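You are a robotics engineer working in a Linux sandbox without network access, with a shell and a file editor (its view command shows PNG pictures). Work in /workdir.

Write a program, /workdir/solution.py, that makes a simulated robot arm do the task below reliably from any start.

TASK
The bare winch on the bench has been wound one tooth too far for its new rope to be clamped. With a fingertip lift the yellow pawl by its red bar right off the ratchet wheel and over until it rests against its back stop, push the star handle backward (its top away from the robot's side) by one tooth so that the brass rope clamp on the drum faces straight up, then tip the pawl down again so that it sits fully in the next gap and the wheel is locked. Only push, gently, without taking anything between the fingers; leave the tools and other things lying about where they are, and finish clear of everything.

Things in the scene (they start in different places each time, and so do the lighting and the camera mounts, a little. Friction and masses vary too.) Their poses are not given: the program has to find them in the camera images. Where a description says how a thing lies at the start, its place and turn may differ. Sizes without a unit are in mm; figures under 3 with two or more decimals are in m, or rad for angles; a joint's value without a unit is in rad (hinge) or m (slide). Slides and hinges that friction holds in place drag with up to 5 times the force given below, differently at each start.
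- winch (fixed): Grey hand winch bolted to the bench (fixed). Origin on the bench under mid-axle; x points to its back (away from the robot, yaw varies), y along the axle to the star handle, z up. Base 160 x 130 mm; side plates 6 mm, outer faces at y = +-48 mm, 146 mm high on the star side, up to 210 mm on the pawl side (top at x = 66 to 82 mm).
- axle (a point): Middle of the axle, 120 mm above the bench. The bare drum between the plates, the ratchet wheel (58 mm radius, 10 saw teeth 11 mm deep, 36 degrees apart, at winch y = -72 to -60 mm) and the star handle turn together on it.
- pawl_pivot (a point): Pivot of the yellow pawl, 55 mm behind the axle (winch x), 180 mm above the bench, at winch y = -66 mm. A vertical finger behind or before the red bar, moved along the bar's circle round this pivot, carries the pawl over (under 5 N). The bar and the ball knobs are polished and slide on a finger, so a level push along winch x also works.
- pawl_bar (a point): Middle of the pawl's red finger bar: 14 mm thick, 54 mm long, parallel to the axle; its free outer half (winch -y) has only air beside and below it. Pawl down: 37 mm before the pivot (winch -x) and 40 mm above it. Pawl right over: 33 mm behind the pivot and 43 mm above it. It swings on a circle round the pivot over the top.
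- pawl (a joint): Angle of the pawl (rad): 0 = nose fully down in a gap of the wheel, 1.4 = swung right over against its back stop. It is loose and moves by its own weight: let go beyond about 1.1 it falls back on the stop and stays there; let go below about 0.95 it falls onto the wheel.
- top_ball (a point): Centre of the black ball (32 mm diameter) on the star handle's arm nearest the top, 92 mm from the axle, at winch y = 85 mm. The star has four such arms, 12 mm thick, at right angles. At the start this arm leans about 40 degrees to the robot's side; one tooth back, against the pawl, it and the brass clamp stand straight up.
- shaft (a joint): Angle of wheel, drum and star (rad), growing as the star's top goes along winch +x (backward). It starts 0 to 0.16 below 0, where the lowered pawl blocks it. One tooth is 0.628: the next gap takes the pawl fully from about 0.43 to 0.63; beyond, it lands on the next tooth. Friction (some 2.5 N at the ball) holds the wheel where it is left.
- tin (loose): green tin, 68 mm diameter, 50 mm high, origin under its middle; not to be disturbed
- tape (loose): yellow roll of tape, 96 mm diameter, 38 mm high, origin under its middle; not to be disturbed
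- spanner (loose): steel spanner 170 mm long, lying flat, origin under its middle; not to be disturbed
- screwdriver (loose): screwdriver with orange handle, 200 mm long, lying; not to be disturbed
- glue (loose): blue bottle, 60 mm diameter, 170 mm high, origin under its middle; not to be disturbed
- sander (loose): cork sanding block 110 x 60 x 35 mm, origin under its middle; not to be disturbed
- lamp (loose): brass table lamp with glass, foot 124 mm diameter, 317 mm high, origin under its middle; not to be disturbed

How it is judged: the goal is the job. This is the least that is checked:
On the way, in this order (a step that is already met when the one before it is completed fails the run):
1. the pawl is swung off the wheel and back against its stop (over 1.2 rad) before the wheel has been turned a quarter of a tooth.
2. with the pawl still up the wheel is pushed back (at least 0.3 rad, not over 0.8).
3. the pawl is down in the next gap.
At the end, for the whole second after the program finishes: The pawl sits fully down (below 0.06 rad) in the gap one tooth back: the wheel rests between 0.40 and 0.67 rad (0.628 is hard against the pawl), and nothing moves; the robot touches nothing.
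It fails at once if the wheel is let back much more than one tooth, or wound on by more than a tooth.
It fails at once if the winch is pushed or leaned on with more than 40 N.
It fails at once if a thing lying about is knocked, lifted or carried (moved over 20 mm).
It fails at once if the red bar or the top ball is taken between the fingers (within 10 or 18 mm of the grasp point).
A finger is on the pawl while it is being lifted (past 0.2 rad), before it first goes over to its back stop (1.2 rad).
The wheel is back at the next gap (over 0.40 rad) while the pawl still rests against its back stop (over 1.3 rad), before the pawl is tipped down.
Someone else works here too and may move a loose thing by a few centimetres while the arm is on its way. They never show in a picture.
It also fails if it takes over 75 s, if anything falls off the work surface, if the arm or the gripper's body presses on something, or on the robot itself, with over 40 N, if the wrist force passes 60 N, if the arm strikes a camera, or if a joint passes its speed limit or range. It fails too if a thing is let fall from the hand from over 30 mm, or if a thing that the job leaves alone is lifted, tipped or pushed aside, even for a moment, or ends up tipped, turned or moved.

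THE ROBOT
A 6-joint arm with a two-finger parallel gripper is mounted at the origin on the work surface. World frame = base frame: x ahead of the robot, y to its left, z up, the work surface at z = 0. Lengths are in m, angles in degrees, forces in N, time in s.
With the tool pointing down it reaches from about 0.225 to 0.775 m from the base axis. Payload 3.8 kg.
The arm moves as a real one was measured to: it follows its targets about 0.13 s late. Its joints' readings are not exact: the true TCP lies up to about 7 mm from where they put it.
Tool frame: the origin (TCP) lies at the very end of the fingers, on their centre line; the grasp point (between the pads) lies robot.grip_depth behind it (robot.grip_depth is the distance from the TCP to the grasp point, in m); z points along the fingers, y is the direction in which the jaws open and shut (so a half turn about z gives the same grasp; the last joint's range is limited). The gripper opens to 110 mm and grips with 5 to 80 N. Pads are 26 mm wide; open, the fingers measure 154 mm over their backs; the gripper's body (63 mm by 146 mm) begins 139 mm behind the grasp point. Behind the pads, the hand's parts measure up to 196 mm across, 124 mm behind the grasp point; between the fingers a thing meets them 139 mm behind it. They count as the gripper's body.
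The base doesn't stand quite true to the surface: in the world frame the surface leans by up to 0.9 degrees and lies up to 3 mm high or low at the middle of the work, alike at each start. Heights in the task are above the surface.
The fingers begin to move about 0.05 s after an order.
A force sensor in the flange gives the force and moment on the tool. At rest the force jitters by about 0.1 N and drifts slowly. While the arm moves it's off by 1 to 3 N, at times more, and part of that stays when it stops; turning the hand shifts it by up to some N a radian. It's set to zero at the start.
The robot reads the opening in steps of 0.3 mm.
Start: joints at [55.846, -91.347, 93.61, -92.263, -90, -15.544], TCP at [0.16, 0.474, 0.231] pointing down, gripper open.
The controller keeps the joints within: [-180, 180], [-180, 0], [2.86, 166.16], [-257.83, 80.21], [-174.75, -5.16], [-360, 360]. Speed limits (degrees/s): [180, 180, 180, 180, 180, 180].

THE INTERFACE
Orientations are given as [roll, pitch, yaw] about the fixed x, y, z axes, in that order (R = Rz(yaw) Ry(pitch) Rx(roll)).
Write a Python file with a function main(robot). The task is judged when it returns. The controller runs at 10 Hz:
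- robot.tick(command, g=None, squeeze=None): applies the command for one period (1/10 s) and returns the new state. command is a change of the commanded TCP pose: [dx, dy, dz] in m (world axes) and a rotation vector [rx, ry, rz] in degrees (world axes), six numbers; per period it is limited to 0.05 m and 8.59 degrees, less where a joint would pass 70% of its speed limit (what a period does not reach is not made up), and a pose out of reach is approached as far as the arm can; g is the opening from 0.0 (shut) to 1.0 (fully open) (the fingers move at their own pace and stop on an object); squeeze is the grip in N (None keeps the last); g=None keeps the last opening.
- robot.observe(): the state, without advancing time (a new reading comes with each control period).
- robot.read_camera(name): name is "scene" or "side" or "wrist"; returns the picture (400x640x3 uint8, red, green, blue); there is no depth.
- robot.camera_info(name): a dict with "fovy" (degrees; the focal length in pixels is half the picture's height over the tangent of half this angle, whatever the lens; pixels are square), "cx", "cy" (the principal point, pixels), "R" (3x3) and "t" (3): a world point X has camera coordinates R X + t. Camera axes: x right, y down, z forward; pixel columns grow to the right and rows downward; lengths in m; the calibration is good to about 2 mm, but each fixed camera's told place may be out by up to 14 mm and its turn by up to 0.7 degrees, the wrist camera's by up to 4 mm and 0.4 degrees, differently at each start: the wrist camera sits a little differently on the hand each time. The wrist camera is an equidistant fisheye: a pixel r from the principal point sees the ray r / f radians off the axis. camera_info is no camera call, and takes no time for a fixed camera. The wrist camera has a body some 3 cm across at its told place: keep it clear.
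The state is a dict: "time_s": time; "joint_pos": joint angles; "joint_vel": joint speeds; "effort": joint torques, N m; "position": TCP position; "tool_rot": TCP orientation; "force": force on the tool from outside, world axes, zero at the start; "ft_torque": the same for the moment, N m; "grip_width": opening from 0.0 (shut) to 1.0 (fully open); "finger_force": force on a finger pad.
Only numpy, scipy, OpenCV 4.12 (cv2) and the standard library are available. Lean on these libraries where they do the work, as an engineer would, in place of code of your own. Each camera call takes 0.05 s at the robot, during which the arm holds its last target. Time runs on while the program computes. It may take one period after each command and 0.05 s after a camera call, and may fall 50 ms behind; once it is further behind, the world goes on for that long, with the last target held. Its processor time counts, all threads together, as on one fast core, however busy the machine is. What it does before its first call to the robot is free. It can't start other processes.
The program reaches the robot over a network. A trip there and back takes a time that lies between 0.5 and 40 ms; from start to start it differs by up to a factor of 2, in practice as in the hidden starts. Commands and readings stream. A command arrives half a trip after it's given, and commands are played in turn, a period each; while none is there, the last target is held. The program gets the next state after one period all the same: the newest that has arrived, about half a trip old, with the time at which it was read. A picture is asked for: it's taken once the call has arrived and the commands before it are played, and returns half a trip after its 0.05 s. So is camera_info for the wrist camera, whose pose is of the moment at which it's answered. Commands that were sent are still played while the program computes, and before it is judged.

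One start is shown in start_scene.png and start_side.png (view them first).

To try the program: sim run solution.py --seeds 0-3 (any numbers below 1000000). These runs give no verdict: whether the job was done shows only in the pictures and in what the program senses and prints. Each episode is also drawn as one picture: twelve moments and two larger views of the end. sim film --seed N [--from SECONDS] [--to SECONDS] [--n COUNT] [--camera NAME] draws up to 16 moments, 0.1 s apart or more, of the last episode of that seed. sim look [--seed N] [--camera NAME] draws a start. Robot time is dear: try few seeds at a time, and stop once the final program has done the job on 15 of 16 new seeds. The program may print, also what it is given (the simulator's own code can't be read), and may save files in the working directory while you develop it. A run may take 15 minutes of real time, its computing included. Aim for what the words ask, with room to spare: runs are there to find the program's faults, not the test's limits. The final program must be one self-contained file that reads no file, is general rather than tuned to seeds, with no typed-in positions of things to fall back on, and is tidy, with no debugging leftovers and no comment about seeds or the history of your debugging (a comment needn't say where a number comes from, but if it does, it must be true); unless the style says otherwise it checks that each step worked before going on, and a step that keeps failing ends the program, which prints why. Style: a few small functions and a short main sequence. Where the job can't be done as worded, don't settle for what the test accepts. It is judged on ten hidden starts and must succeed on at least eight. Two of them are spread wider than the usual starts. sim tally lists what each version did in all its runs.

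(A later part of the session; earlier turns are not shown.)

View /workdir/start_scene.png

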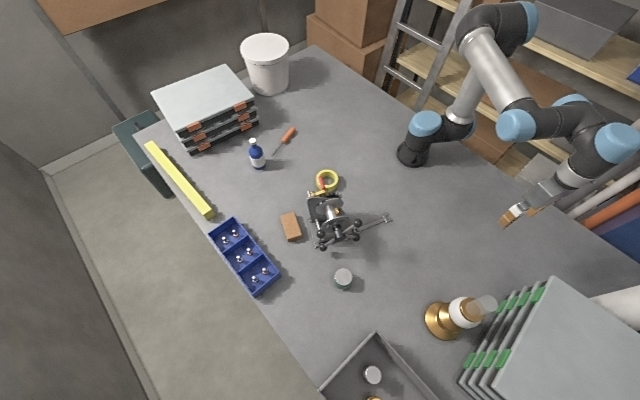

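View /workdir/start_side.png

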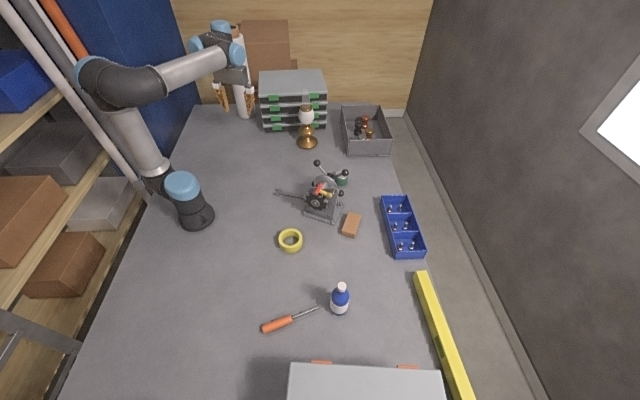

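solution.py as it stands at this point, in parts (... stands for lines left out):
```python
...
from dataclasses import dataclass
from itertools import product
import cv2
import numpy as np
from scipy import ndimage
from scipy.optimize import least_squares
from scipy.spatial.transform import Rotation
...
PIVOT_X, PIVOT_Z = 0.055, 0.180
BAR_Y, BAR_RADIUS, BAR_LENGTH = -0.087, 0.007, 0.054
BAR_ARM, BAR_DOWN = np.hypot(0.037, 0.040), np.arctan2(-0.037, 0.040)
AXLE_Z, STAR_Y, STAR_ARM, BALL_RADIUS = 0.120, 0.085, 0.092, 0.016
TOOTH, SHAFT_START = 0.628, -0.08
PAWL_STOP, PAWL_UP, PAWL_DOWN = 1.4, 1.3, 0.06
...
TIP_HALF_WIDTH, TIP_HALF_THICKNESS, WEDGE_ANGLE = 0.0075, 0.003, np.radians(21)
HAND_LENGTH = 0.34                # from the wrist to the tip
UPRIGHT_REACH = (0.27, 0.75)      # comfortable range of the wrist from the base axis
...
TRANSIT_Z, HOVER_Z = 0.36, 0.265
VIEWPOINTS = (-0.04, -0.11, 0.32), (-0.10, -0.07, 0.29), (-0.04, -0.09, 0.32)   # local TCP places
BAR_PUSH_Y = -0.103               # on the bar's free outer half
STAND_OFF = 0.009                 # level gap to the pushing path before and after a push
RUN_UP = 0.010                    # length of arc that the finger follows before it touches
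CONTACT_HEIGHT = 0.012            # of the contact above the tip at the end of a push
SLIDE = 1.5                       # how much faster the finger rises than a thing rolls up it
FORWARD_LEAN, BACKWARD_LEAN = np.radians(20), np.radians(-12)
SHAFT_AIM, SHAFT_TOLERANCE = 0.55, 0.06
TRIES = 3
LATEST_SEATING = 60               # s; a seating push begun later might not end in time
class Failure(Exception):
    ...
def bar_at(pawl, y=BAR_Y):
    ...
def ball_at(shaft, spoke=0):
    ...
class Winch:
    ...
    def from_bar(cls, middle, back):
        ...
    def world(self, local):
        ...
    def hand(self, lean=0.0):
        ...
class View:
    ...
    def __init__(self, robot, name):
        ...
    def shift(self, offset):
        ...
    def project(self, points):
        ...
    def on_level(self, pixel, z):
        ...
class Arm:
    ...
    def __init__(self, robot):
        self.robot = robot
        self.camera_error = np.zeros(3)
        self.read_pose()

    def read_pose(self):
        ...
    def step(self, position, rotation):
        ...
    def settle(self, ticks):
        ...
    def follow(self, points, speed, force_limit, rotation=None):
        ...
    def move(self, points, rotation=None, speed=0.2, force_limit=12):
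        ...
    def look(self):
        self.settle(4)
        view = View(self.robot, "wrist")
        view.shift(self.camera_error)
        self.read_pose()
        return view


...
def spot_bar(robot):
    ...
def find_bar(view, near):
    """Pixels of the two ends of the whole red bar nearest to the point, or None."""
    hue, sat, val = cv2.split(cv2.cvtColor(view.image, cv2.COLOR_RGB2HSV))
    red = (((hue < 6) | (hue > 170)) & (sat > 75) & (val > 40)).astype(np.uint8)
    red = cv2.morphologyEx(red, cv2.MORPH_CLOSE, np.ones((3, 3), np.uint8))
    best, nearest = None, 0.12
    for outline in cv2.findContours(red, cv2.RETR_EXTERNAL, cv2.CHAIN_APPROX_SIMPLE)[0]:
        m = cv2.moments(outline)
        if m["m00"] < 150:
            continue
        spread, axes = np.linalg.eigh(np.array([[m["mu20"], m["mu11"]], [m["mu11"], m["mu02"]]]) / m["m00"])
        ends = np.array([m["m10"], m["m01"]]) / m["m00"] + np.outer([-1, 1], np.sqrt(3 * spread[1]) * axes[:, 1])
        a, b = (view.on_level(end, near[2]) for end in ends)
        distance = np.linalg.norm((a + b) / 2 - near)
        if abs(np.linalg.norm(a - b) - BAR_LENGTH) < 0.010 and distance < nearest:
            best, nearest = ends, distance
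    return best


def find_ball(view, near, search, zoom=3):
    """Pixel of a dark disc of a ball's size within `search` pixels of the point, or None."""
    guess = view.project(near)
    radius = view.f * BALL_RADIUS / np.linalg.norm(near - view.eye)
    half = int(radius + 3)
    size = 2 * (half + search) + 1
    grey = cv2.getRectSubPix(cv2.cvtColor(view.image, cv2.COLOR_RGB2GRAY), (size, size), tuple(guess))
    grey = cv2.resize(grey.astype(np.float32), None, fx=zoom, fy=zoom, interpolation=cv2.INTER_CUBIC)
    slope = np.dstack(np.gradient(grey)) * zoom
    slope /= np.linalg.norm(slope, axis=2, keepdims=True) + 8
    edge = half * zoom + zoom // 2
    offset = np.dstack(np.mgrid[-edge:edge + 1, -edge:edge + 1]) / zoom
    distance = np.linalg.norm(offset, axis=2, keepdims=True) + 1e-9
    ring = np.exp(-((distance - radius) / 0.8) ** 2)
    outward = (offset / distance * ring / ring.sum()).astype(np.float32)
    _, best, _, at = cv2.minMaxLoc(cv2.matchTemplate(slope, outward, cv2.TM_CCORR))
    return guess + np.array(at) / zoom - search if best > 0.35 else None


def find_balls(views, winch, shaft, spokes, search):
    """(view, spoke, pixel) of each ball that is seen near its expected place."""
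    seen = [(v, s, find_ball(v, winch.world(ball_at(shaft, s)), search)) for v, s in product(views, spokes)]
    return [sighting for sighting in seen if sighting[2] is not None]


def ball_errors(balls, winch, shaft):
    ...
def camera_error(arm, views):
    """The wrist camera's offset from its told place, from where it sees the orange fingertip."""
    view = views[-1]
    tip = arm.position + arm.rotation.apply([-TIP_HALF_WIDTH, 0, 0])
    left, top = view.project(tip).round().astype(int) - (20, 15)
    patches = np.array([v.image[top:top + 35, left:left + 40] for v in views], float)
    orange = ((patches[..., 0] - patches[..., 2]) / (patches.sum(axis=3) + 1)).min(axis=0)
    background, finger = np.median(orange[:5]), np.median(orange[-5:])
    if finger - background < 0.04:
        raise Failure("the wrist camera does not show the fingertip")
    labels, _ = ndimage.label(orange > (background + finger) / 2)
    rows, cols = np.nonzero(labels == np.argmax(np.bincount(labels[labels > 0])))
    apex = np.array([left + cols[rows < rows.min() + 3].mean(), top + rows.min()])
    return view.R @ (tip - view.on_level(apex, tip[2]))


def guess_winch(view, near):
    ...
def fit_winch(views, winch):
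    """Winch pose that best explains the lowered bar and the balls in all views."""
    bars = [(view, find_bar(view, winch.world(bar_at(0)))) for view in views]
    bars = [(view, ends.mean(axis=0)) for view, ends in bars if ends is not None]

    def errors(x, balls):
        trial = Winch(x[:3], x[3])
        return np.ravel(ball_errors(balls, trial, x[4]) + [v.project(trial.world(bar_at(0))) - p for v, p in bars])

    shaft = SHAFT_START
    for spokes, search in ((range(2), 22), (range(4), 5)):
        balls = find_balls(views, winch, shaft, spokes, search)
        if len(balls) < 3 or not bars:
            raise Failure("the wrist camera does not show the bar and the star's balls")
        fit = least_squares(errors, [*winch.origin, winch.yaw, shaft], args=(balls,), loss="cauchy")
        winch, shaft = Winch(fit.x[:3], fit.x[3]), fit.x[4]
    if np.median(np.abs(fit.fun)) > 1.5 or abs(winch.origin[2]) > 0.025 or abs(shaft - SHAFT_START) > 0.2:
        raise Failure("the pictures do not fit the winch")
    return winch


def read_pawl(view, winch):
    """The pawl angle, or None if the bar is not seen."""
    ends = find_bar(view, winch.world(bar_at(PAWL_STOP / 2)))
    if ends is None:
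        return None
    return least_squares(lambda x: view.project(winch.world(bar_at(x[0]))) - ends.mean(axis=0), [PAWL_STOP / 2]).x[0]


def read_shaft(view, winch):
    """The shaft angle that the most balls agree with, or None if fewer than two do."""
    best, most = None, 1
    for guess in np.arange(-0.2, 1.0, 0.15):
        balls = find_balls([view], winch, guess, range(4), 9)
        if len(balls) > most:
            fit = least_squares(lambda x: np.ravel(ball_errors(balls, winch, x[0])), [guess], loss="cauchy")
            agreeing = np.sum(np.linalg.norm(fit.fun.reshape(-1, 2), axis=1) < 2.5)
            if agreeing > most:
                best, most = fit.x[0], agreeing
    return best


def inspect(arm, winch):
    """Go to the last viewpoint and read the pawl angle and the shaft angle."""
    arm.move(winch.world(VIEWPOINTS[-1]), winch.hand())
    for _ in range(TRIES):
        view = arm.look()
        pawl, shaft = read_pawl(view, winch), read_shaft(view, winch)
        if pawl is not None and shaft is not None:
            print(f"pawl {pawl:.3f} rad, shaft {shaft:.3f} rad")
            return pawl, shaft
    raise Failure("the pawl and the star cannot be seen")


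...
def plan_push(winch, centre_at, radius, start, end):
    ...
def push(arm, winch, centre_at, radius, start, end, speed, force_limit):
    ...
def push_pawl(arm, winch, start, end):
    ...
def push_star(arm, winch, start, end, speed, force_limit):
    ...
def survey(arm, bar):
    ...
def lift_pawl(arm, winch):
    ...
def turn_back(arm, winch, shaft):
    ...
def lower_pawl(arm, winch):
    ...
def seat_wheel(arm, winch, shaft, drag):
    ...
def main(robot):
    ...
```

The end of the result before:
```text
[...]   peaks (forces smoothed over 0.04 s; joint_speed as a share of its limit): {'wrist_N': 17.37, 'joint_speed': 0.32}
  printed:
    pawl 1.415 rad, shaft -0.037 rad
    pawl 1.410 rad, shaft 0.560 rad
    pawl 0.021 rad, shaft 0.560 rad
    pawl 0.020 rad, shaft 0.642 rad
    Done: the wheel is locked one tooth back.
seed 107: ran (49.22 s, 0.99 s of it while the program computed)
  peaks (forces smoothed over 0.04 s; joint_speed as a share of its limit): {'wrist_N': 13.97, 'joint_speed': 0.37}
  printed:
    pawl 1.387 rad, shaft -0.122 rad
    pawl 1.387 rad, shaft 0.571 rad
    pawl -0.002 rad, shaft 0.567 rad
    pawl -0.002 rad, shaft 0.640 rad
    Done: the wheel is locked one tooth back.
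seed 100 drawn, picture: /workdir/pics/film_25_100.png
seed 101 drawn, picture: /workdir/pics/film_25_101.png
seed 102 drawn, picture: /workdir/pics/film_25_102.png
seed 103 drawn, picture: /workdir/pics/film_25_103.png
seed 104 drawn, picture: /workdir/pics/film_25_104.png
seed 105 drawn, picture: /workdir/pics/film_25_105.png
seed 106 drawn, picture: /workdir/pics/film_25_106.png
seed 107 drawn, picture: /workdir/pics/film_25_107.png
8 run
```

```bash
cd /workdir; sim run solution.py --seeds 108-115 | grep -v drawn; python3 - <<'E'
import cv2,glob,numpy as np
t=[]
for s in range(100,116):
    im=cv2.imread(sorted(glob.glob(f'/workdir/pics/film_*_{s}.png'))[-1]); c=cv2.resize(im[735:955,200:440],(360,330),interpolation=cv2.INTER_CUBIC); cv2.putText(c,str(s),(5,20),0,.7,(0,255,255),2); t.append(c)
cv2.imwrite('/workdir/dev/v.png',np.vstack([np.hstack(t[i:i+4]) for i in range(0,16,4)]))
t=[]
for s in range(100,116):
    im=cv2.imread(sorted(glob.glob(f'/workdir/pics/film_*_{s}.png'))[-1]); t.append(np.hstack([im[:225,:300],im[450:675,900:]]))
cv2.imwrite('/workdir/dev/v2.png',np.vstack([np.hstack(t[i:i+2]) for i in range(0,16,2)]))
E
sim tally
```

View /workdir/dev/v.png

View /workdir/dev/v2.png

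```text
seed 108: ran (50.55 s, 0.94 s of it while the program computed)
  peaks (forces smoothed over 0.04 s; joint_speed as a share of its limit): {'wrist_N': 18.39, 'joint_speed': 0.31}
  printed:
    pawl 1.410 rad, shaft -0.152 rad
    pawl 1.406 rad, shaft 0.565 rad
    pawl 0.021 rad, shaft 0.568 rad
    pawl 0.019 rad, shaft 0.647 rad
    Done: the wheel is locked one tooth back.
seed 109: ran (48.74 s, 0.94 s of it while the program computed)
  peaks (forces smoothed over 0.04 s; joint_speed as a share of its limit): {'wrist_N': 15.91, 'joint_speed': 0.34}
  printed:
    pawl 1.398 rad, shaft -0.146 rad
    pawl 1.396 rad, shaft 0.579 rad
    pawl 0.010 rad, shaft 0.579 rad
    pawl 0.008 rad, shaft 0.630 rad
    Done: the wheel is locked one tooth back.
seed 110: ran (51.19 s, 0.78 s of it while the program computed)
  peaks (forces smoothed over 0.04 s; joint_speed as a share of its limit): {'wrist_N': 14.52, 'joint_speed': 0.31}
  printed:
    pawl 1.394 rad, shaft -0.134 rad
    pawl 1.392 rad, shaft 0.507 rad
    pawl 0.010 rad, shaft 0.507 rad
    pawl 0.009 rad, shaft 0.637 rad
    Done: the wheel is locked one tooth back.
seed 111: ran (48.61 s, 0.83 s of it while the program computed)
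  peaks (forces smoothed over 0.04 s; joint_speed as a share of its limit): {'wrist_N': 12.96, 'joint_speed': 0.36}
  printed:
    pawl 1.385 rad, shaft -0.063 rad
    pawl 1.382 rad, shaft 0.557 rad
    pawl 0.002 rad, shaft 0.557 rad
    pawl 0.002 rad, shaft 0.633 rad
    Done: the wheel is locked one tooth back.
seed 112: ran (48.64 s, 0.76 s of it while the program computed)
  peaks (forces smoothed over 0.04 s; joint_speed as a share of its limit): {'wrist_N': 12.99, 'joint_speed': 0.35}
  printed:
    pawl 1.392 rad, shaft -0.038 rad
    pawl 1.392 rad, shaft 0.561 rad
    pawl 0.008 rad, shaft 0.561 rad
    pawl 0.007 rad, shaft 0.640 rad
    Done: the wheel is locked one tooth back.
seed 113: ran (49.26 s, 0.97 s of it while the program computed)
  peaks (forces smoothed over 0.04 s; joint_speed as a share of its limit): {'wrist_N': 14.05, 'joint_speed': 0.35}
  printed:
    pawl 1.408 rad, shaft -0.107 rad
    pawl 1.405 rad, shaft 0.575 rad
    pawl 0.012 rad, shaft 0.575 rad
    pawl 0.012 rad, shaft 0.634 rad
    Done: the wheel is locked one tooth back.
seed 114: ran (49.0 s, 0.88 s of it while the program computed)
  peaks (forces smoothed over 0.04 s; joint_speed as a share of its limit): {'wrist_N': 11.46, 'joint_speed': 0.34}
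  printed:
    pawl 1.406 rad, shaft -0.083 rad
    pawl 1.403 rad, shaft 0.558 rad
    pawl 0.015 rad, shaft 0.563 rad
    pawl 0.014 rad, shaft 0.642 rad
    Done: the wheel is locked one tooth back.
seed 115: ran (32.18 s, 0.82 s of it while the program computed)
  peaks (forces smoothed over 0.04 s; joint_speed as a share of its limit): {'wrist_N': 8.63, 'joint_speed': 0.33}
  printed:
    pawl 1.396 rad, shaft -0.164 rad
    Stopped: the pawl and the star cannot be seen.
8 run
version 1, dev/p0.py: 1 runs, on seeds 0; peak wrist force 0 N, highest fall 0 mm, largest shift of a thing to be left alone 0 mm
version 2, dev/p1.py: 3 runs, on seeds 0-2; peak wrist force 2 N, highest fall 0 mm, largest shift of a thing to be left alone 0 mm
version 3, dev/try.py: 2 runs, on seeds 0-1; peak wrist force 32 N, highest fall 0 mm, largest shift of a thing to be left alone 0 mm
version 4, dev/try.py: 2 runs, on seeds 0-1; peak wrist force 12 N, highest fall 0 mm, largest shift of a thing to be left alone 0 mm
version 5, dev/try.py: 3 runs, on seeds 0,11,22; peak wrist force 20 N, highest fall 0 mm, largest shift of a thing to be left alone 0 mm
version 6, dev/try.py: 4 runs, on seeds 5,11,20,31; peak wrist force 15 N, highest fall 0 mm, largest shift of a thing to be left alone 0 mm
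version 7, dev/try.py: 2 runs, on seeds 4,12; peak wrist force 11 N, highest fall 0 mm, largest shift of a thing to be left alone 0 mm
version 8, solution.py as it stands: 16 runs, on seeds 100-115; peak wrist force 18 N, highest fall 0 mm, largest shift of a thing to be left alone 0 mm
```

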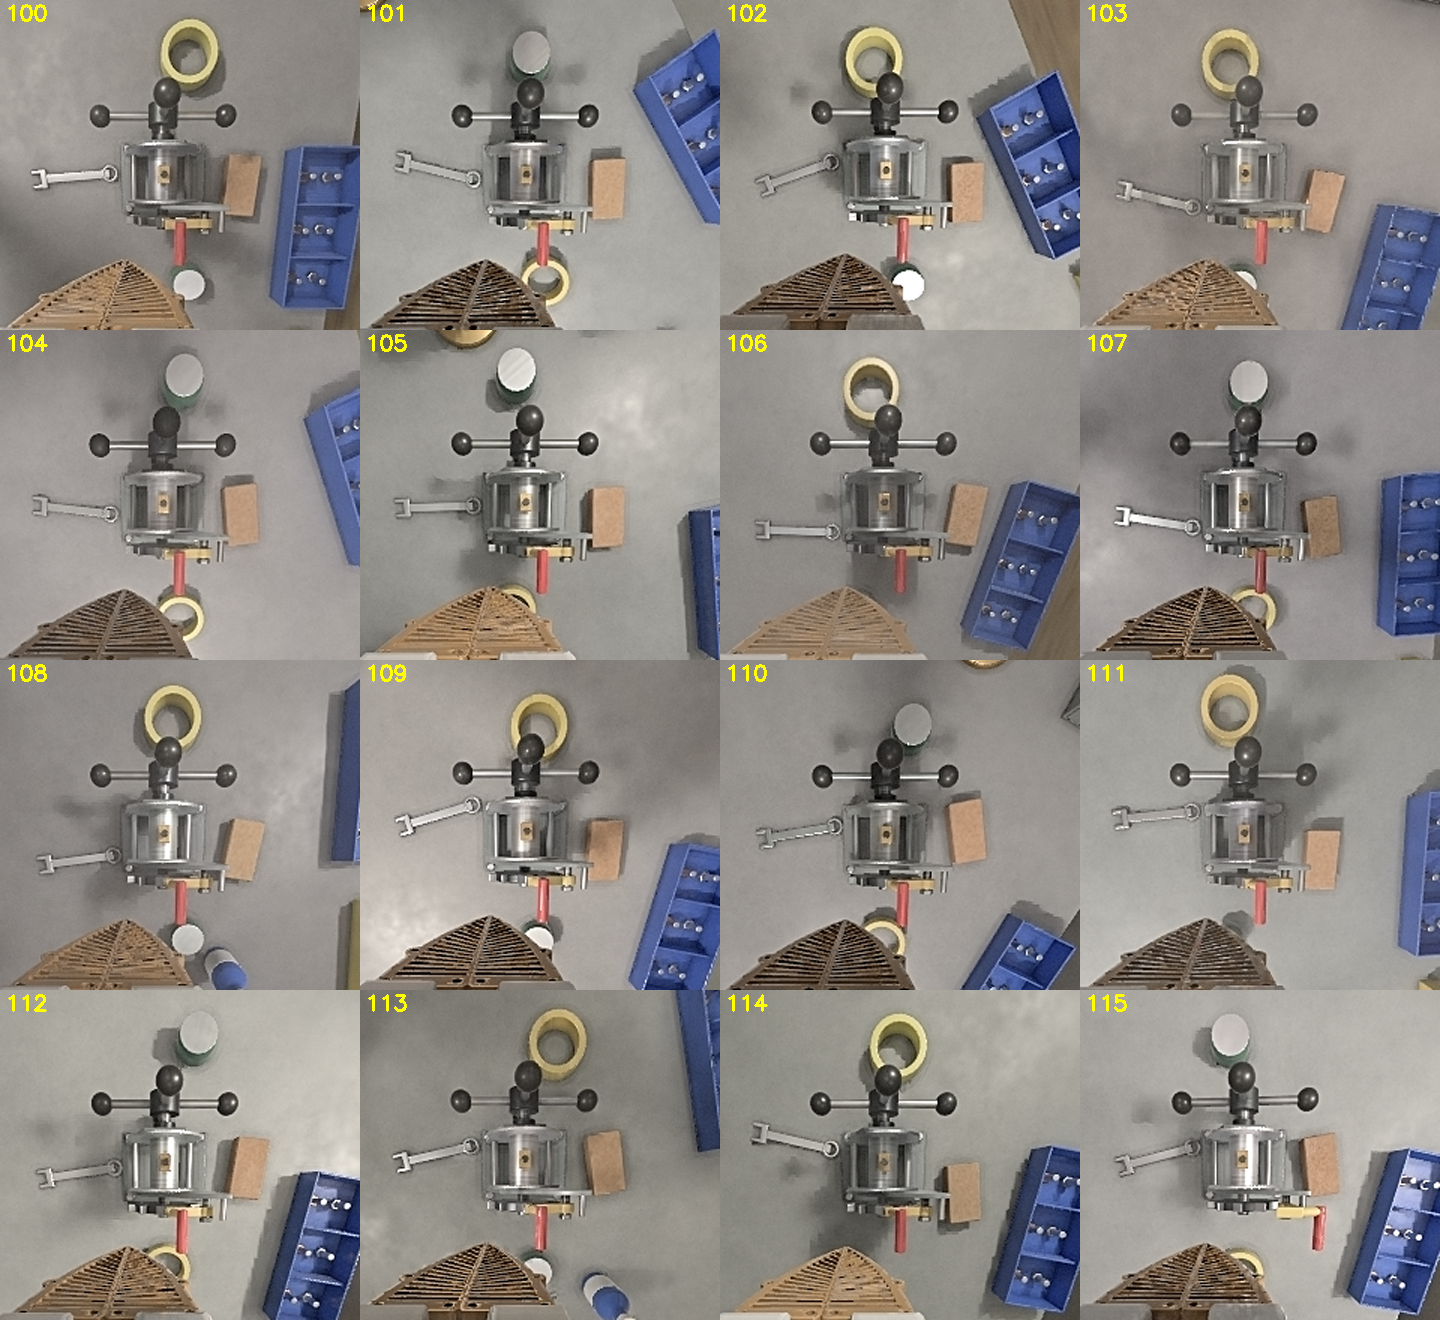

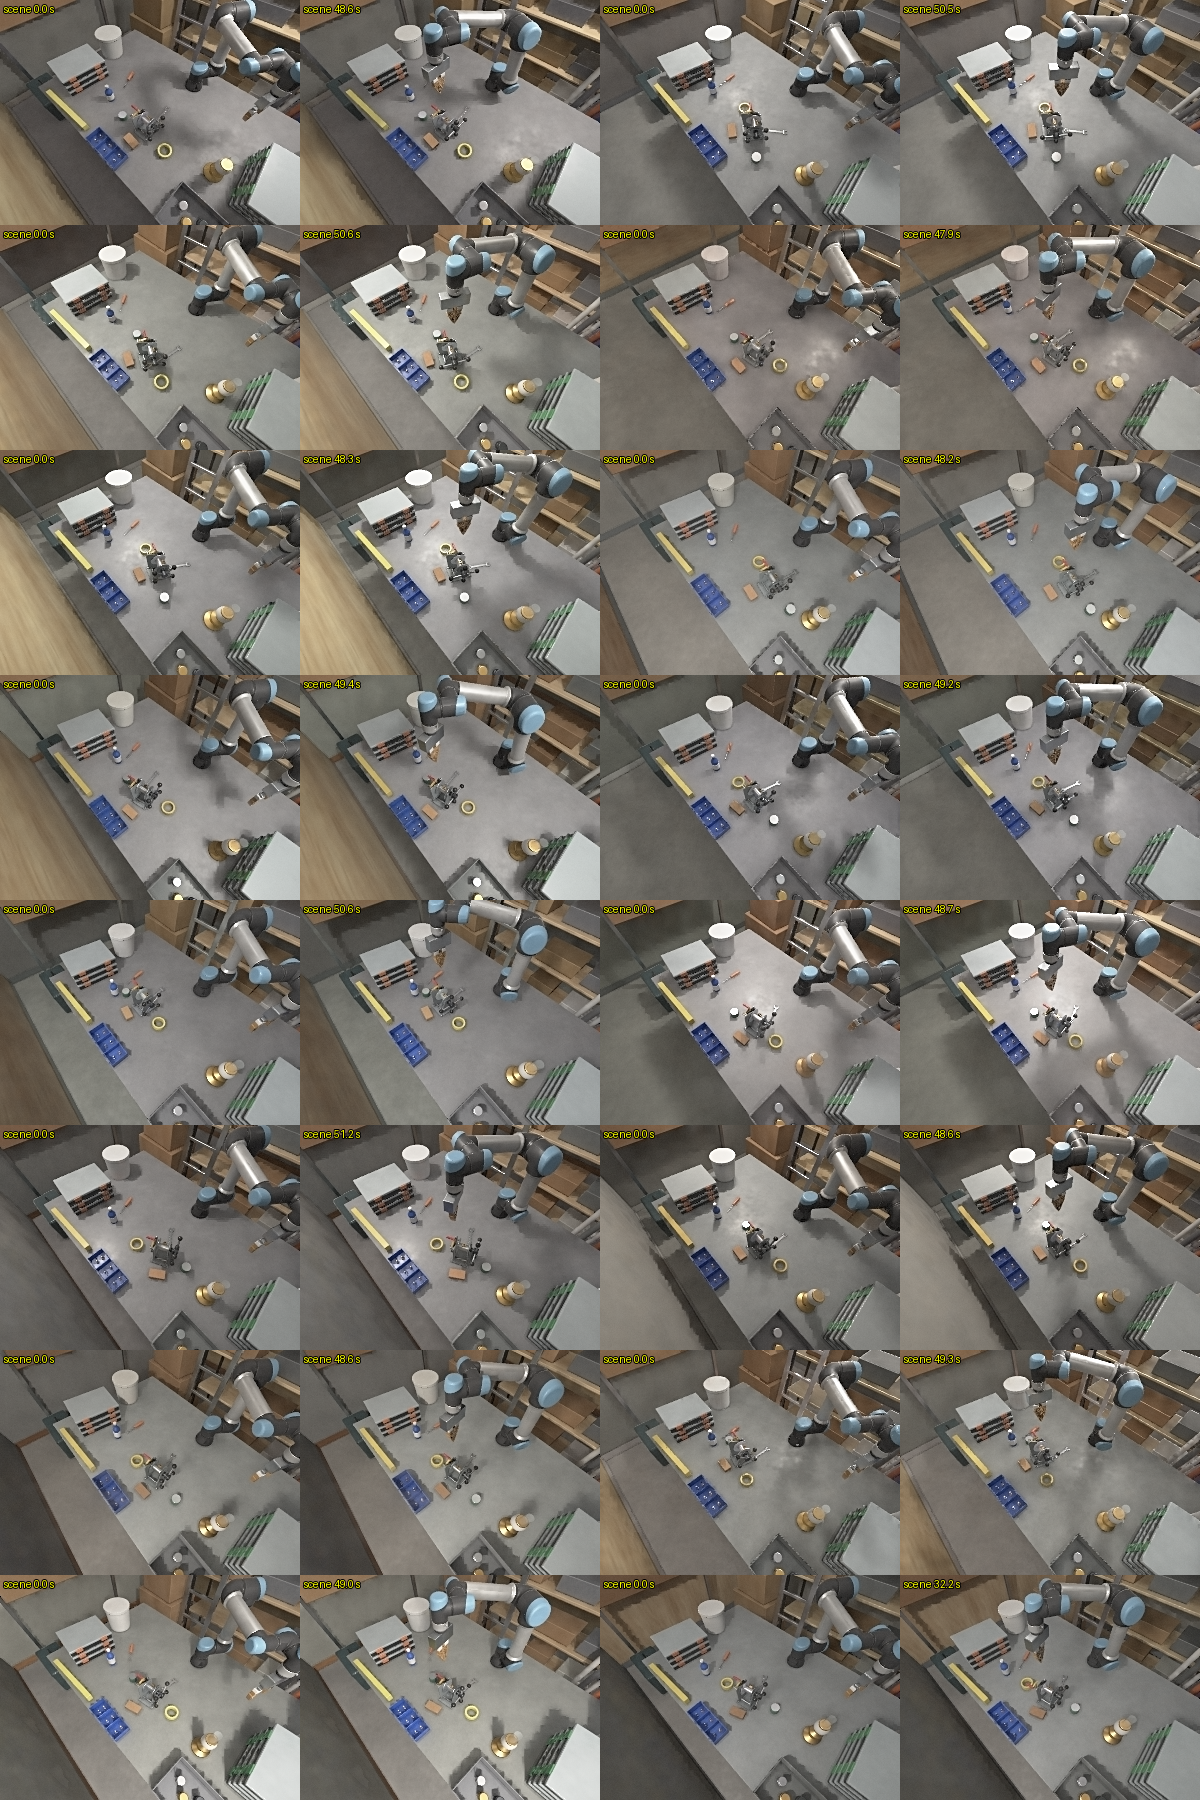

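```bash
cd /workdir; f=$(sim film --seed 115 --from 31.5 --to 32 --n 1 --camera wrist | awk '{print $2}'); python3 - $f <<'E'
import cv2,sys,glob,numpy as np
print(cv2.imread(sys.argv[1]).shape)
im=cv2.imread(sorted(glob.glob('/workdir/pics/film_*_115.png'))[-1])[860:915,335:375]
h,s,v=cv2.split(cv2.cvtColor(im,cv2.COLOR_BGR2HSV)); m=(((h<6)|(h>170))&(s>75)&(v>40)).astype(np.uint8)*255
cv2.imwrite('/workdir/dev/v.png',cv2.resize(np.hstack([im,cv2.merge([m]*3)]),None,fx=12,fy=12,interpolation=cv2.INTER_NEAREST))
E
python3 -m pyflakes solution.py 2>/dev/null; grep -n "print\|open(" solution.py
```

View /workdir/dev/v.png

```text
(450, 1200, 3)
308:            print(f"pawl {pawl:.3f} rad, shaft {shaft:.3f} rad")
436:        print("Done: the wheel is locked one tooth back.")
438:        print(f"Stopped: {why}.")
```

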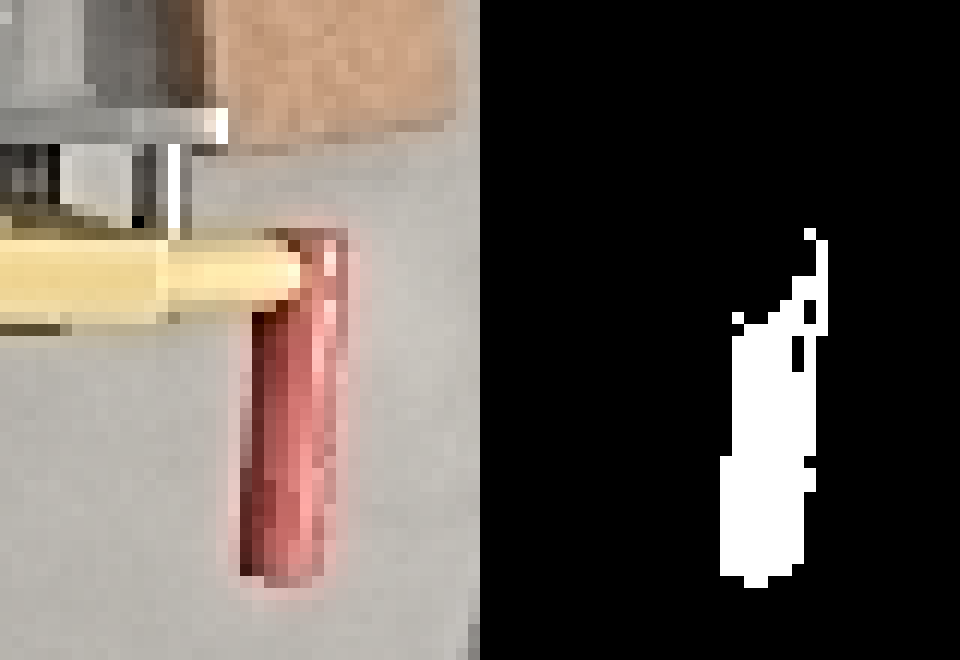

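```bash
cd /workdir; cat > dev/c.py <<'E'
import sys,pickle,glob,numpy as np
def load(src):
    g={'__name__':'__main__'}; exec(src,g); return g
src=open('solution.py').read()
A=load(src); B=load(src.replace("abs(np.linalg.norm(a - b) - BAR_LENGTH) < 0.010","0.6 < np.linalg.norm(a - b) / BAR_LENGTH < 1.2"))
class F:
    def __init__(s,p): s.p=p
    def camera_info(s,n): return s.p[2]
    def read_camera(s,n): return s.p[1]
for f in glob.glob('dev/log_*'):
    _,pics,marks=pickle.load(open(f,'rb'))
    if not marks: continue
    w=A['Winch'](marks[0][2],marks[0][3]); out=[]
    for p in pics:
        if p[0]!='wrist': continue
        v=A['View'](F(p),'wrist'); n=w.world(A['bar_at'](.7)); e=A['find_bar'](v,n); e2=B['find_bar'](v,n)
        out.append('%.0f%s%s'%(1e3*np.linalg.norm(v.on_level(e2[0],n[2])-v.on_level(e2[1],n[2])),'u' if B['read_pawl'](v,w)>1 else '','' if np.array_equal(e,e2) else '!'))
    print(f,*out)
E
python3 dev/c.py
```

```text
dev/log_02914.pkl 48 48 48 47u 47u 47
dev/log_81545.pkl 48 48 49 44u 45u 49 49
dev/log_69354.pkl 49 49 48 46u 46u 49 49
dev/log_73849.pkl 49 49 49 49 46u 46u 46u 46u 49
dev/log_19786.pkl 49 50 48 48u 48u 49 49
dev/log_64024.pkl 50 49 48 45u 46u 48 48
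dev/log_07072.pkl 50 49 50 46u 46u 51 51
dev/log_50092.pkl 50 50 50 45u 46u 50 50
dev/log_65647.pkl 49 48 50 50 46u 46u 45u 45u 50
```

```bash
cd /workdir; cat > dev/c.py <<'E'
import sys,pickle,glob,numpy as np,cv2
src=open('solution.py').read()
src=src.replace("    if finger - background < 0.04:","    print('finger-bg %.2f'%(finger-background),end=' ')\n    if finger - background < 0.04:").replace("    return guess + np.array(at)","    SC.append(best)\n    return guess + np.array(at)")
A={'__name__':'__main__','SC':[]}; exec(src,A)
class F:
    def __init__(s,p): s.p=p
    def camera_info(s,n): return s.p[2]
    def read_camera(s,n): return s.p[1]
for f in glob.glob('dev/log_*'):
    _,pics,marks=pickle.load(open(f,'rb'))
    if not marks: continue
    w=A['Winch'](marks[0][2],marks[0][3]); P=[p for p in pics if p[0]=='wrist']; V=[A['View'](F(p),'wrist') for p in P]
    class R:
        def observe(s): return P[2][3]
    e=A['camera_error'](A['Arm'](R()),V[:3]); print((e*1e3).round(1),end=' ')
    for v in V: v.shift(e)
    c=V[2].project(w.world(A['bar_at'](0))).astype(int); print('hsv',np.median(cv2.cvtColor(V[2].image,cv2.COLOR_RGB2HSV)[c[1]-10:c[1]+10,c[0]-3:c[0]+4].reshape(-1,3),0),end=' ')
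    for v in (V[2],V[-1]):
        s=A['read_shaft'](v,w); A['SC'].clear(); A['find_balls']([v],w,s,range(4),9); print(np.round(A['SC'],2),end=' ')
    print()
for s in range(100,116):
    im=cv2.imread(sorted(glob.glob(f'pics/film_*_{s}.png'))[-1])[735:955,200:440]; h=cv2.cvtColor(im,cv2.COLOR_BGR2HSV)
    r=im[...,2].astype(int)-im[...,1]-abs(im[...,1].astype(int)-im[...,0]); m=r>.7*r.max(); hh=(h[m][:,0].astype(int)+90)%180-90
    print(s,np.median(hh),np.median(h[m][:,1]),end=' | ')
E
python3 dev/c.py
```

```text
finger-bg 0.14 [ 5.  -0.6 -0.1] hsv [  1.  131.5 204.5] [0.75 0.72 0.69 0.7 ] [0.54 0.69 0.35 0.7 ] 
finger-bg 0.15 [0.8 4.6 0.9] hsv [  1. 138. 174.] [0.76 0.61 0.7  0.67] [0.45 0.54 0.36 0.72] 
finger-bg 0.17 [1.9 0.2 0. ] hsv [  1. 137. 174.] [0.78 0.78 0.69 0.68] [0.48 0.74 0.35 0.73] 
finger-bg 0.10 [1.5 2.4 0.5] hsv [  1. 116. 219.] [0.78 0.72 0.68 0.69] [0.59 0.73 0.3  0.73] 
finger-bg 0.17 [ 1.1 -1.3 -0.3] hsv [  1.  140.  175.5] [0.79 0.75 0.72 0.7 ] [0.43 0.73 0.37 0.74] 
finger-bg 0.13 [-3.9 -2.1 -0.4] hsv [  1. 130. 175.] [0.78 0.76 0.63 0.68] [0.5  0.68 0.38 0.72] 
finger-bg 0.10 [1.8 0.2 0. ] hsv [  1. 125. 192.] [0.76 0.74 0.61 0.64] [0.58 0.71 0.4  0.73] 
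finger-bg 0.12 [-1.1  3.1  0.6] hsv [  1. 111. 213.] [0.78 0.73 0.64 0.7 ] [0.56 0.66 0.31 0.73] 
finger-bg 0.13 [-1.1  1.6  0.3] hsv [  1.  131.  160.5] [0.7  0.77 0.68 0.59] [0.53 0.7  0.38 0.66] 
100 1.0 118.0 | 101 1.0 121.0 | 102 2.0 111.0 | 103 2.0 119.0 | 104 2.0 113.0 | 105 1.0 131.0 | 106 2.0 114.0 | 107 1.0 113.0 | 108 1.0 115.0 | 109 1.0 117.0 | 110 1.0 124.0 | 111 1.0 115.0 | 112 2.0 124.0 | 113 2.0 120.0 | 114 2.0 125.0 | 115 2.0 121.5 |
```

```bash
cd /workdir; python3 - <<'E'
s=open('solution.py').read()
s=s.replace("abs(np.linalg.norm(a - b) - BAR_LENGTH) < 0.010","0.6 < np.linalg.norm(a - b) / BAR_LENGTH < 1.2")
s=s.replace("two ends of the whole red bar nearest to the point, or None.","two ends of the red bar nearest to the point, or None. The pawl may hide a part of it.")
open('solution.py','w').write(s)
E
sim run solution.py --seeds 115-123 | grep -v drawn | tee dev/o1 | grep -v printed
```

```text
seed 115: ran (50.21 s, 0.78 s of it while the program computed)
  peaks (forces smoothed over 0.04 s; joint_speed as a share of its limit): {'wrist_N': 13.49, 'joint_speed': 0.34}
    pawl 1.396 rad, shaft -0.164 rad
    pawl 1.396 rad, shaft 0.560 rad
    pawl 0.021 rad, shaft 0.560 rad
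    pawl 0.020 rad, shaft 0.647 rad
    Done: the wheel is locked one tooth back.
seed 116: ran (48.2 s, 0.78 s of it while the program computed)
  peaks (forces smoothed over 0.04 s; joint_speed as a share of its limit): {'wrist_N': 15.96, 'joint_speed': 0.38}
    pawl 1.383 rad, shaft -0.100 rad
    pawl 1.381 rad, shaft 0.564 rad
    pawl 0.003 rad, shaft 0.564 rad
    pawl 0.003 rad, shaft 0.632 rad
    Done: the wheel is locked one tooth back.
seed 117: ran (49.68 s, 0.85 s of it while the program computed)
  peaks (forces smoothed over 0.04 s; joint_speed as a share of its limit): {'wrist_N': 16.76, 'joint_speed': 0.32}
    pawl 1.415 rad, shaft -0.161 rad
    pawl 1.411 rad, shaft 0.562 rad
    pawl 0.017 rad, shaft 0.566 rad
    pawl 0.017 rad, shaft 0.630 rad
    Done: the wheel is locked one tooth back.
seed 118: ran (48.48 s, 0.8 s of it while the program computed)
  peaks (forces smoothed over 0.04 s; joint_speed as a share of its limit): {'wrist_N': 17.06, 'joint_speed': 0.38}
    pawl 1.388 rad, shaft -0.095 rad
    pawl 1.385 rad, shaft 0.580 rad
    pawl -0.001 rad, shaft 0.580 rad
    pawl -0.001 rad, shaft 0.641 rad
    Done: the wheel is locked one tooth back.
seed 119: ran (48.41 s, 1.02 s of it while the program computed)
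  peaks (forces smoothed over 0.04 s; joint_speed as a share of its limit): {'wrist_N': 14.73, 'joint_speed': 0.36}
    pawl 1.402 rad, shaft -0.140 rad
    pawl 1.400 rad, shaft 0.584 rad
    pawl 0.001 rad, shaft 0.579 rad
    pawl 0.001 rad, shaft 0.638 rad
    Done: the wheel is locked one tooth back.
seed 120: ran (49.46 s, 0.96 s of it while the program computed)
  peaks (forces smoothed over 0.04 s; joint_speed as a share of its limit): {'wrist_N': 11.31, 'joint_speed': 0.32}
    pawl 1.407 rad, shaft -0.086 rad
    pawl 1.405 rad, shaft 0.583 rad
    pawl 0.018 rad, shaft 0.583 rad
    pawl 0.017 rad, shaft 0.641 rad
    Done: the wheel is locked one tooth back.
seed 121: ran (49.49 s, 1.07 s of it while the program computed)
  peaks (forces smoothed over 0.04 s; joint_speed as a share of its limit): {'wrist_N': 10.2, 'joint_speed': 0.39}
    pawl 1.388 rad, shaft -0.057 rad
    pawl 1.386 rad, shaft 0.561 rad
    pawl 0.000 rad, shaft 0.560 rad
    pawl 0.002 rad, shaft 0.632 rad
    Done: the wheel is locked one tooth back.
seed 122: ran (48.47 s, 0.82 s of it while the program computed)
  peaks (forces smoothed over 0.04 s; joint_speed as a share of its limit): {'wrist_N': 13.16, 'joint_speed': 0.38}
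    pawl 1.383 rad, shaft -0.134 rad
    pawl 1.380 rad, shaft 0.574 rad
    pawl 0.000 rad, shaft 0.572 rad
    pawl -0.001 rad, shaft 0.637 rad
    Done: the wheel is locked one tooth back.
seed 123: ran (50.28 s, 1.18 s of it while the program computed)
  peaks (forces smoothed over 0.04 s; joint_speed as a share of its limit): {'wrist_N': 9.91, 'joint_speed': 0.38}
    pawl 1.393 rad, shaft -0.132 rad
    pawl 1.394 rad, shaft 0.520 rad
    pawl 0.002 rad, shaft 0.520 rad
    pawl 0.002 rad, shaft 0.634 rad
    Done: the wheel is locked one tooth back.
9 run
```

```bash
cd /workdir; sim run solution.py --seeds 124-131 | grep -v drawn | grep -v printed; sim tally | tail -2; python3 - <<'E'
import cv2,glob,numpy as np,os
t=[]
for s in range(116,132):
    im=cv2.imread(max(glob.glob(f'/workdir/pics/film_*_{s}.png'),key=os.path.getmtime)); c=cv2.resize(im[735:955,200:440],(360,330),interpolation=cv2.INTER_CUBIC); cv2.putText(c,str(s),(5,20),0,.7,(0,255,255),2); t.append(c)
cv2.imwrite('/workdir/dev/v.png',np.vstack([np.hstack(t[i:i+4]) for i in range(0,16,4)]))
E
```

View /workdir/dev/v.png

```text
seed 124: ran (49.42 s, 1.21 s of it while the program computed)
  peaks (forces smoothed over 0.04 s; joint_speed as a share of its limit): {'wrist_N': 19.21, 'joint_speed': 0.38}
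    pawl 1.387 rad, shaft -0.067 rad
    pawl 1.385 rad, shaft 0.545 rad
    pawl 0.007 rad, shaft 0.545 rad
    pawl 0.008 rad, shaft 0.635 rad
    Done: the wheel is locked one tooth back.
seed 125: ran (48.5 s, 1.22 s of it while the program computed)
  peaks (forces smoothed over 0.04 s; joint_speed as a share of its limit): {'wrist_N': 7.75, 'joint_speed': 0.38}
    pawl 1.381 rad, shaft -0.147 rad
    pawl 1.380 rad, shaft 0.580 rad
    pawl -0.006 rad, shaft 0.578 rad
    pawl -0.006 rad, shaft 0.634 rad
    Done: the wheel is locked one tooth back.
seed 126: ran (50.44 s, 0.92 s of it while the program computed)
  peaks (forces smoothed over 0.04 s; joint_speed as a share of its limit): {'wrist_N': 13.47, 'joint_speed': 0.35}
    pawl 1.394 rad, shaft -0.156 rad
    pawl 1.392 rad, shaft 0.524 rad
    pawl 0.007 rad, shaft 0.524 rad
    pawl 0.006 rad, shaft 0.630 rad
    Done: the wheel is locked one tooth back.
seed 127: ran (48.78 s, 1.1 s of it while the program computed)
  peaks (forces smoothed over 0.04 s; joint_speed as a share of its limit): {'wrist_N': 10.89, 'joint_speed': 0.39}
    pawl 1.374 rad, shaft -0.084 rad
    pawl 1.373 rad, shaft 0.567 rad
    pawl 0.002 rad, shaft 0.566 rad
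    pawl 0.003 rad, shaft 0.644 rad
    Done: the wheel is locked one tooth back.
seed 128: ran (48.99 s, 0.99 s of it while the program computed)
  peaks (forces smoothed over 0.04 s; joint_speed as a share of its limit): {'wrist_N': 16.88, 'joint_speed': 0.36}
    pawl 1.396 rad, shaft -0.153 rad
    pawl 1.391 rad, shaft 0.579 rad
    pawl 0.012 rad, shaft 0.579 rad
    pawl 0.011 rad, shaft 0.642 rad
    Done: the wheel is locked one tooth back.
seed 129: ran (50.49 s, 0.97 s of it while the program computed)
  peaks (forces smoothed over 0.04 s; joint_speed as a share of its limit): {'wrist_N': 11.72, 'joint_speed': 0.35}
    pawl 1.394 rad, shaft -0.122 rad
    pawl 1.393 rad, shaft 0.544 rad
    pawl 0.009 rad, shaft 0.544 rad
    pawl 0.009 rad, shaft 0.641 rad
    Done: the wheel is locked one tooth back.
seed 130: ran (51.16 s, 1.03 s of it while the program computed)
  peaks (forces smoothed over 0.04 s; joint_speed as a share of its limit): {'wrist_N': 10.61, 'joint_speed': 0.3}
    pawl 1.428 rad, shaft -0.157 rad
    pawl 1.422 rad, shaft 0.559 rad
    pawl 0.016 rad, shaft 0.559 rad
    pawl 0.015 rad, shaft 0.636 rad
    Done: the wheel is locked one tooth back.
seed 131: ran (50.53 s, 1.1 s of it while the program computed)
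  peaks (forces smoothed over 0.04 s; joint_speed as a share of its limit): {'wrist_N': 8.81, 'joint_speed': 0.33}
    pawl 1.409 rad, shaft -0.103 rad
    pawl 1.405 rad, shaft 0.563 rad
    pawl 0.016 rad, shaft 0.563 rad
    pawl 0.016 rad, shaft 0.641 rad
    Done: the wheel is locked one tooth back.
8 run
version 8, solution.py: 16 runs, on seeds 100-115; peak wrist force 18 N, highest fall 0 mm, largest shift of a thing to be left alone 0 mm
version 9, solution.py as it stands: 17 runs, on seeds 115-131; peak wrist force 19 N, highest fall 0 mm, largest shift of a thing to be left alone 0 mm
```

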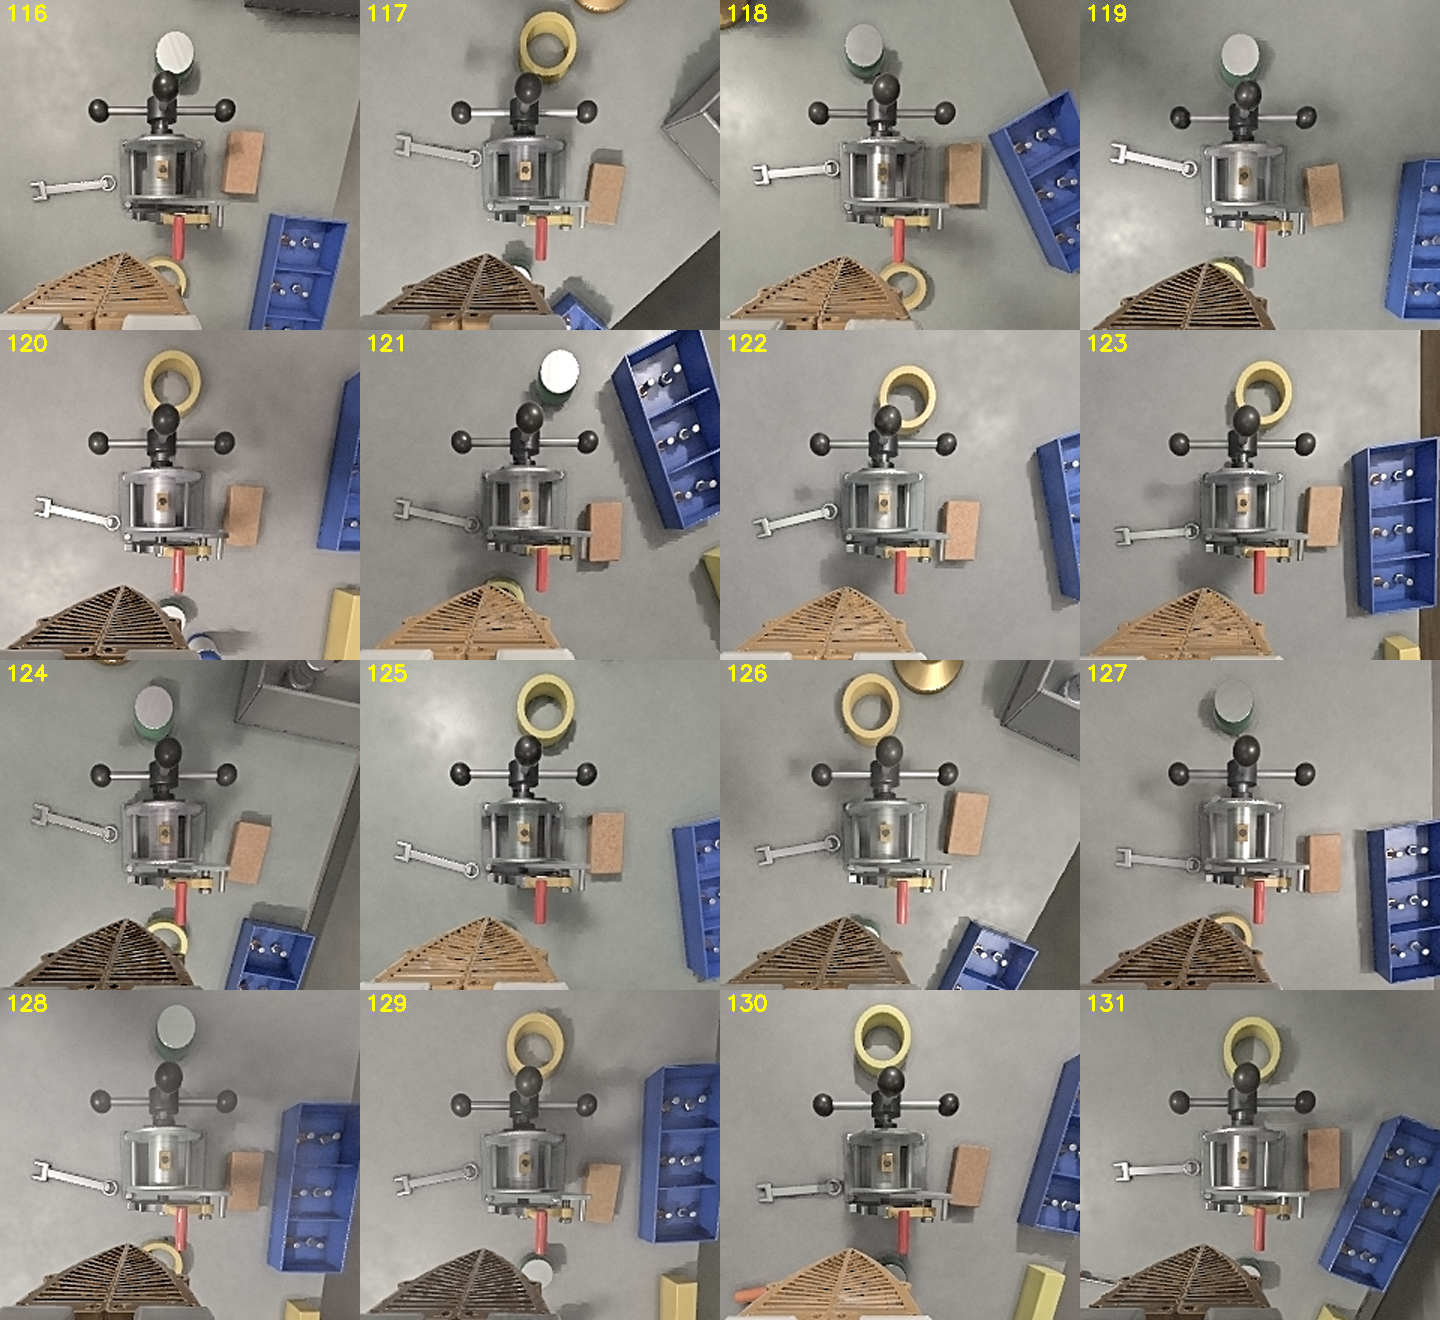

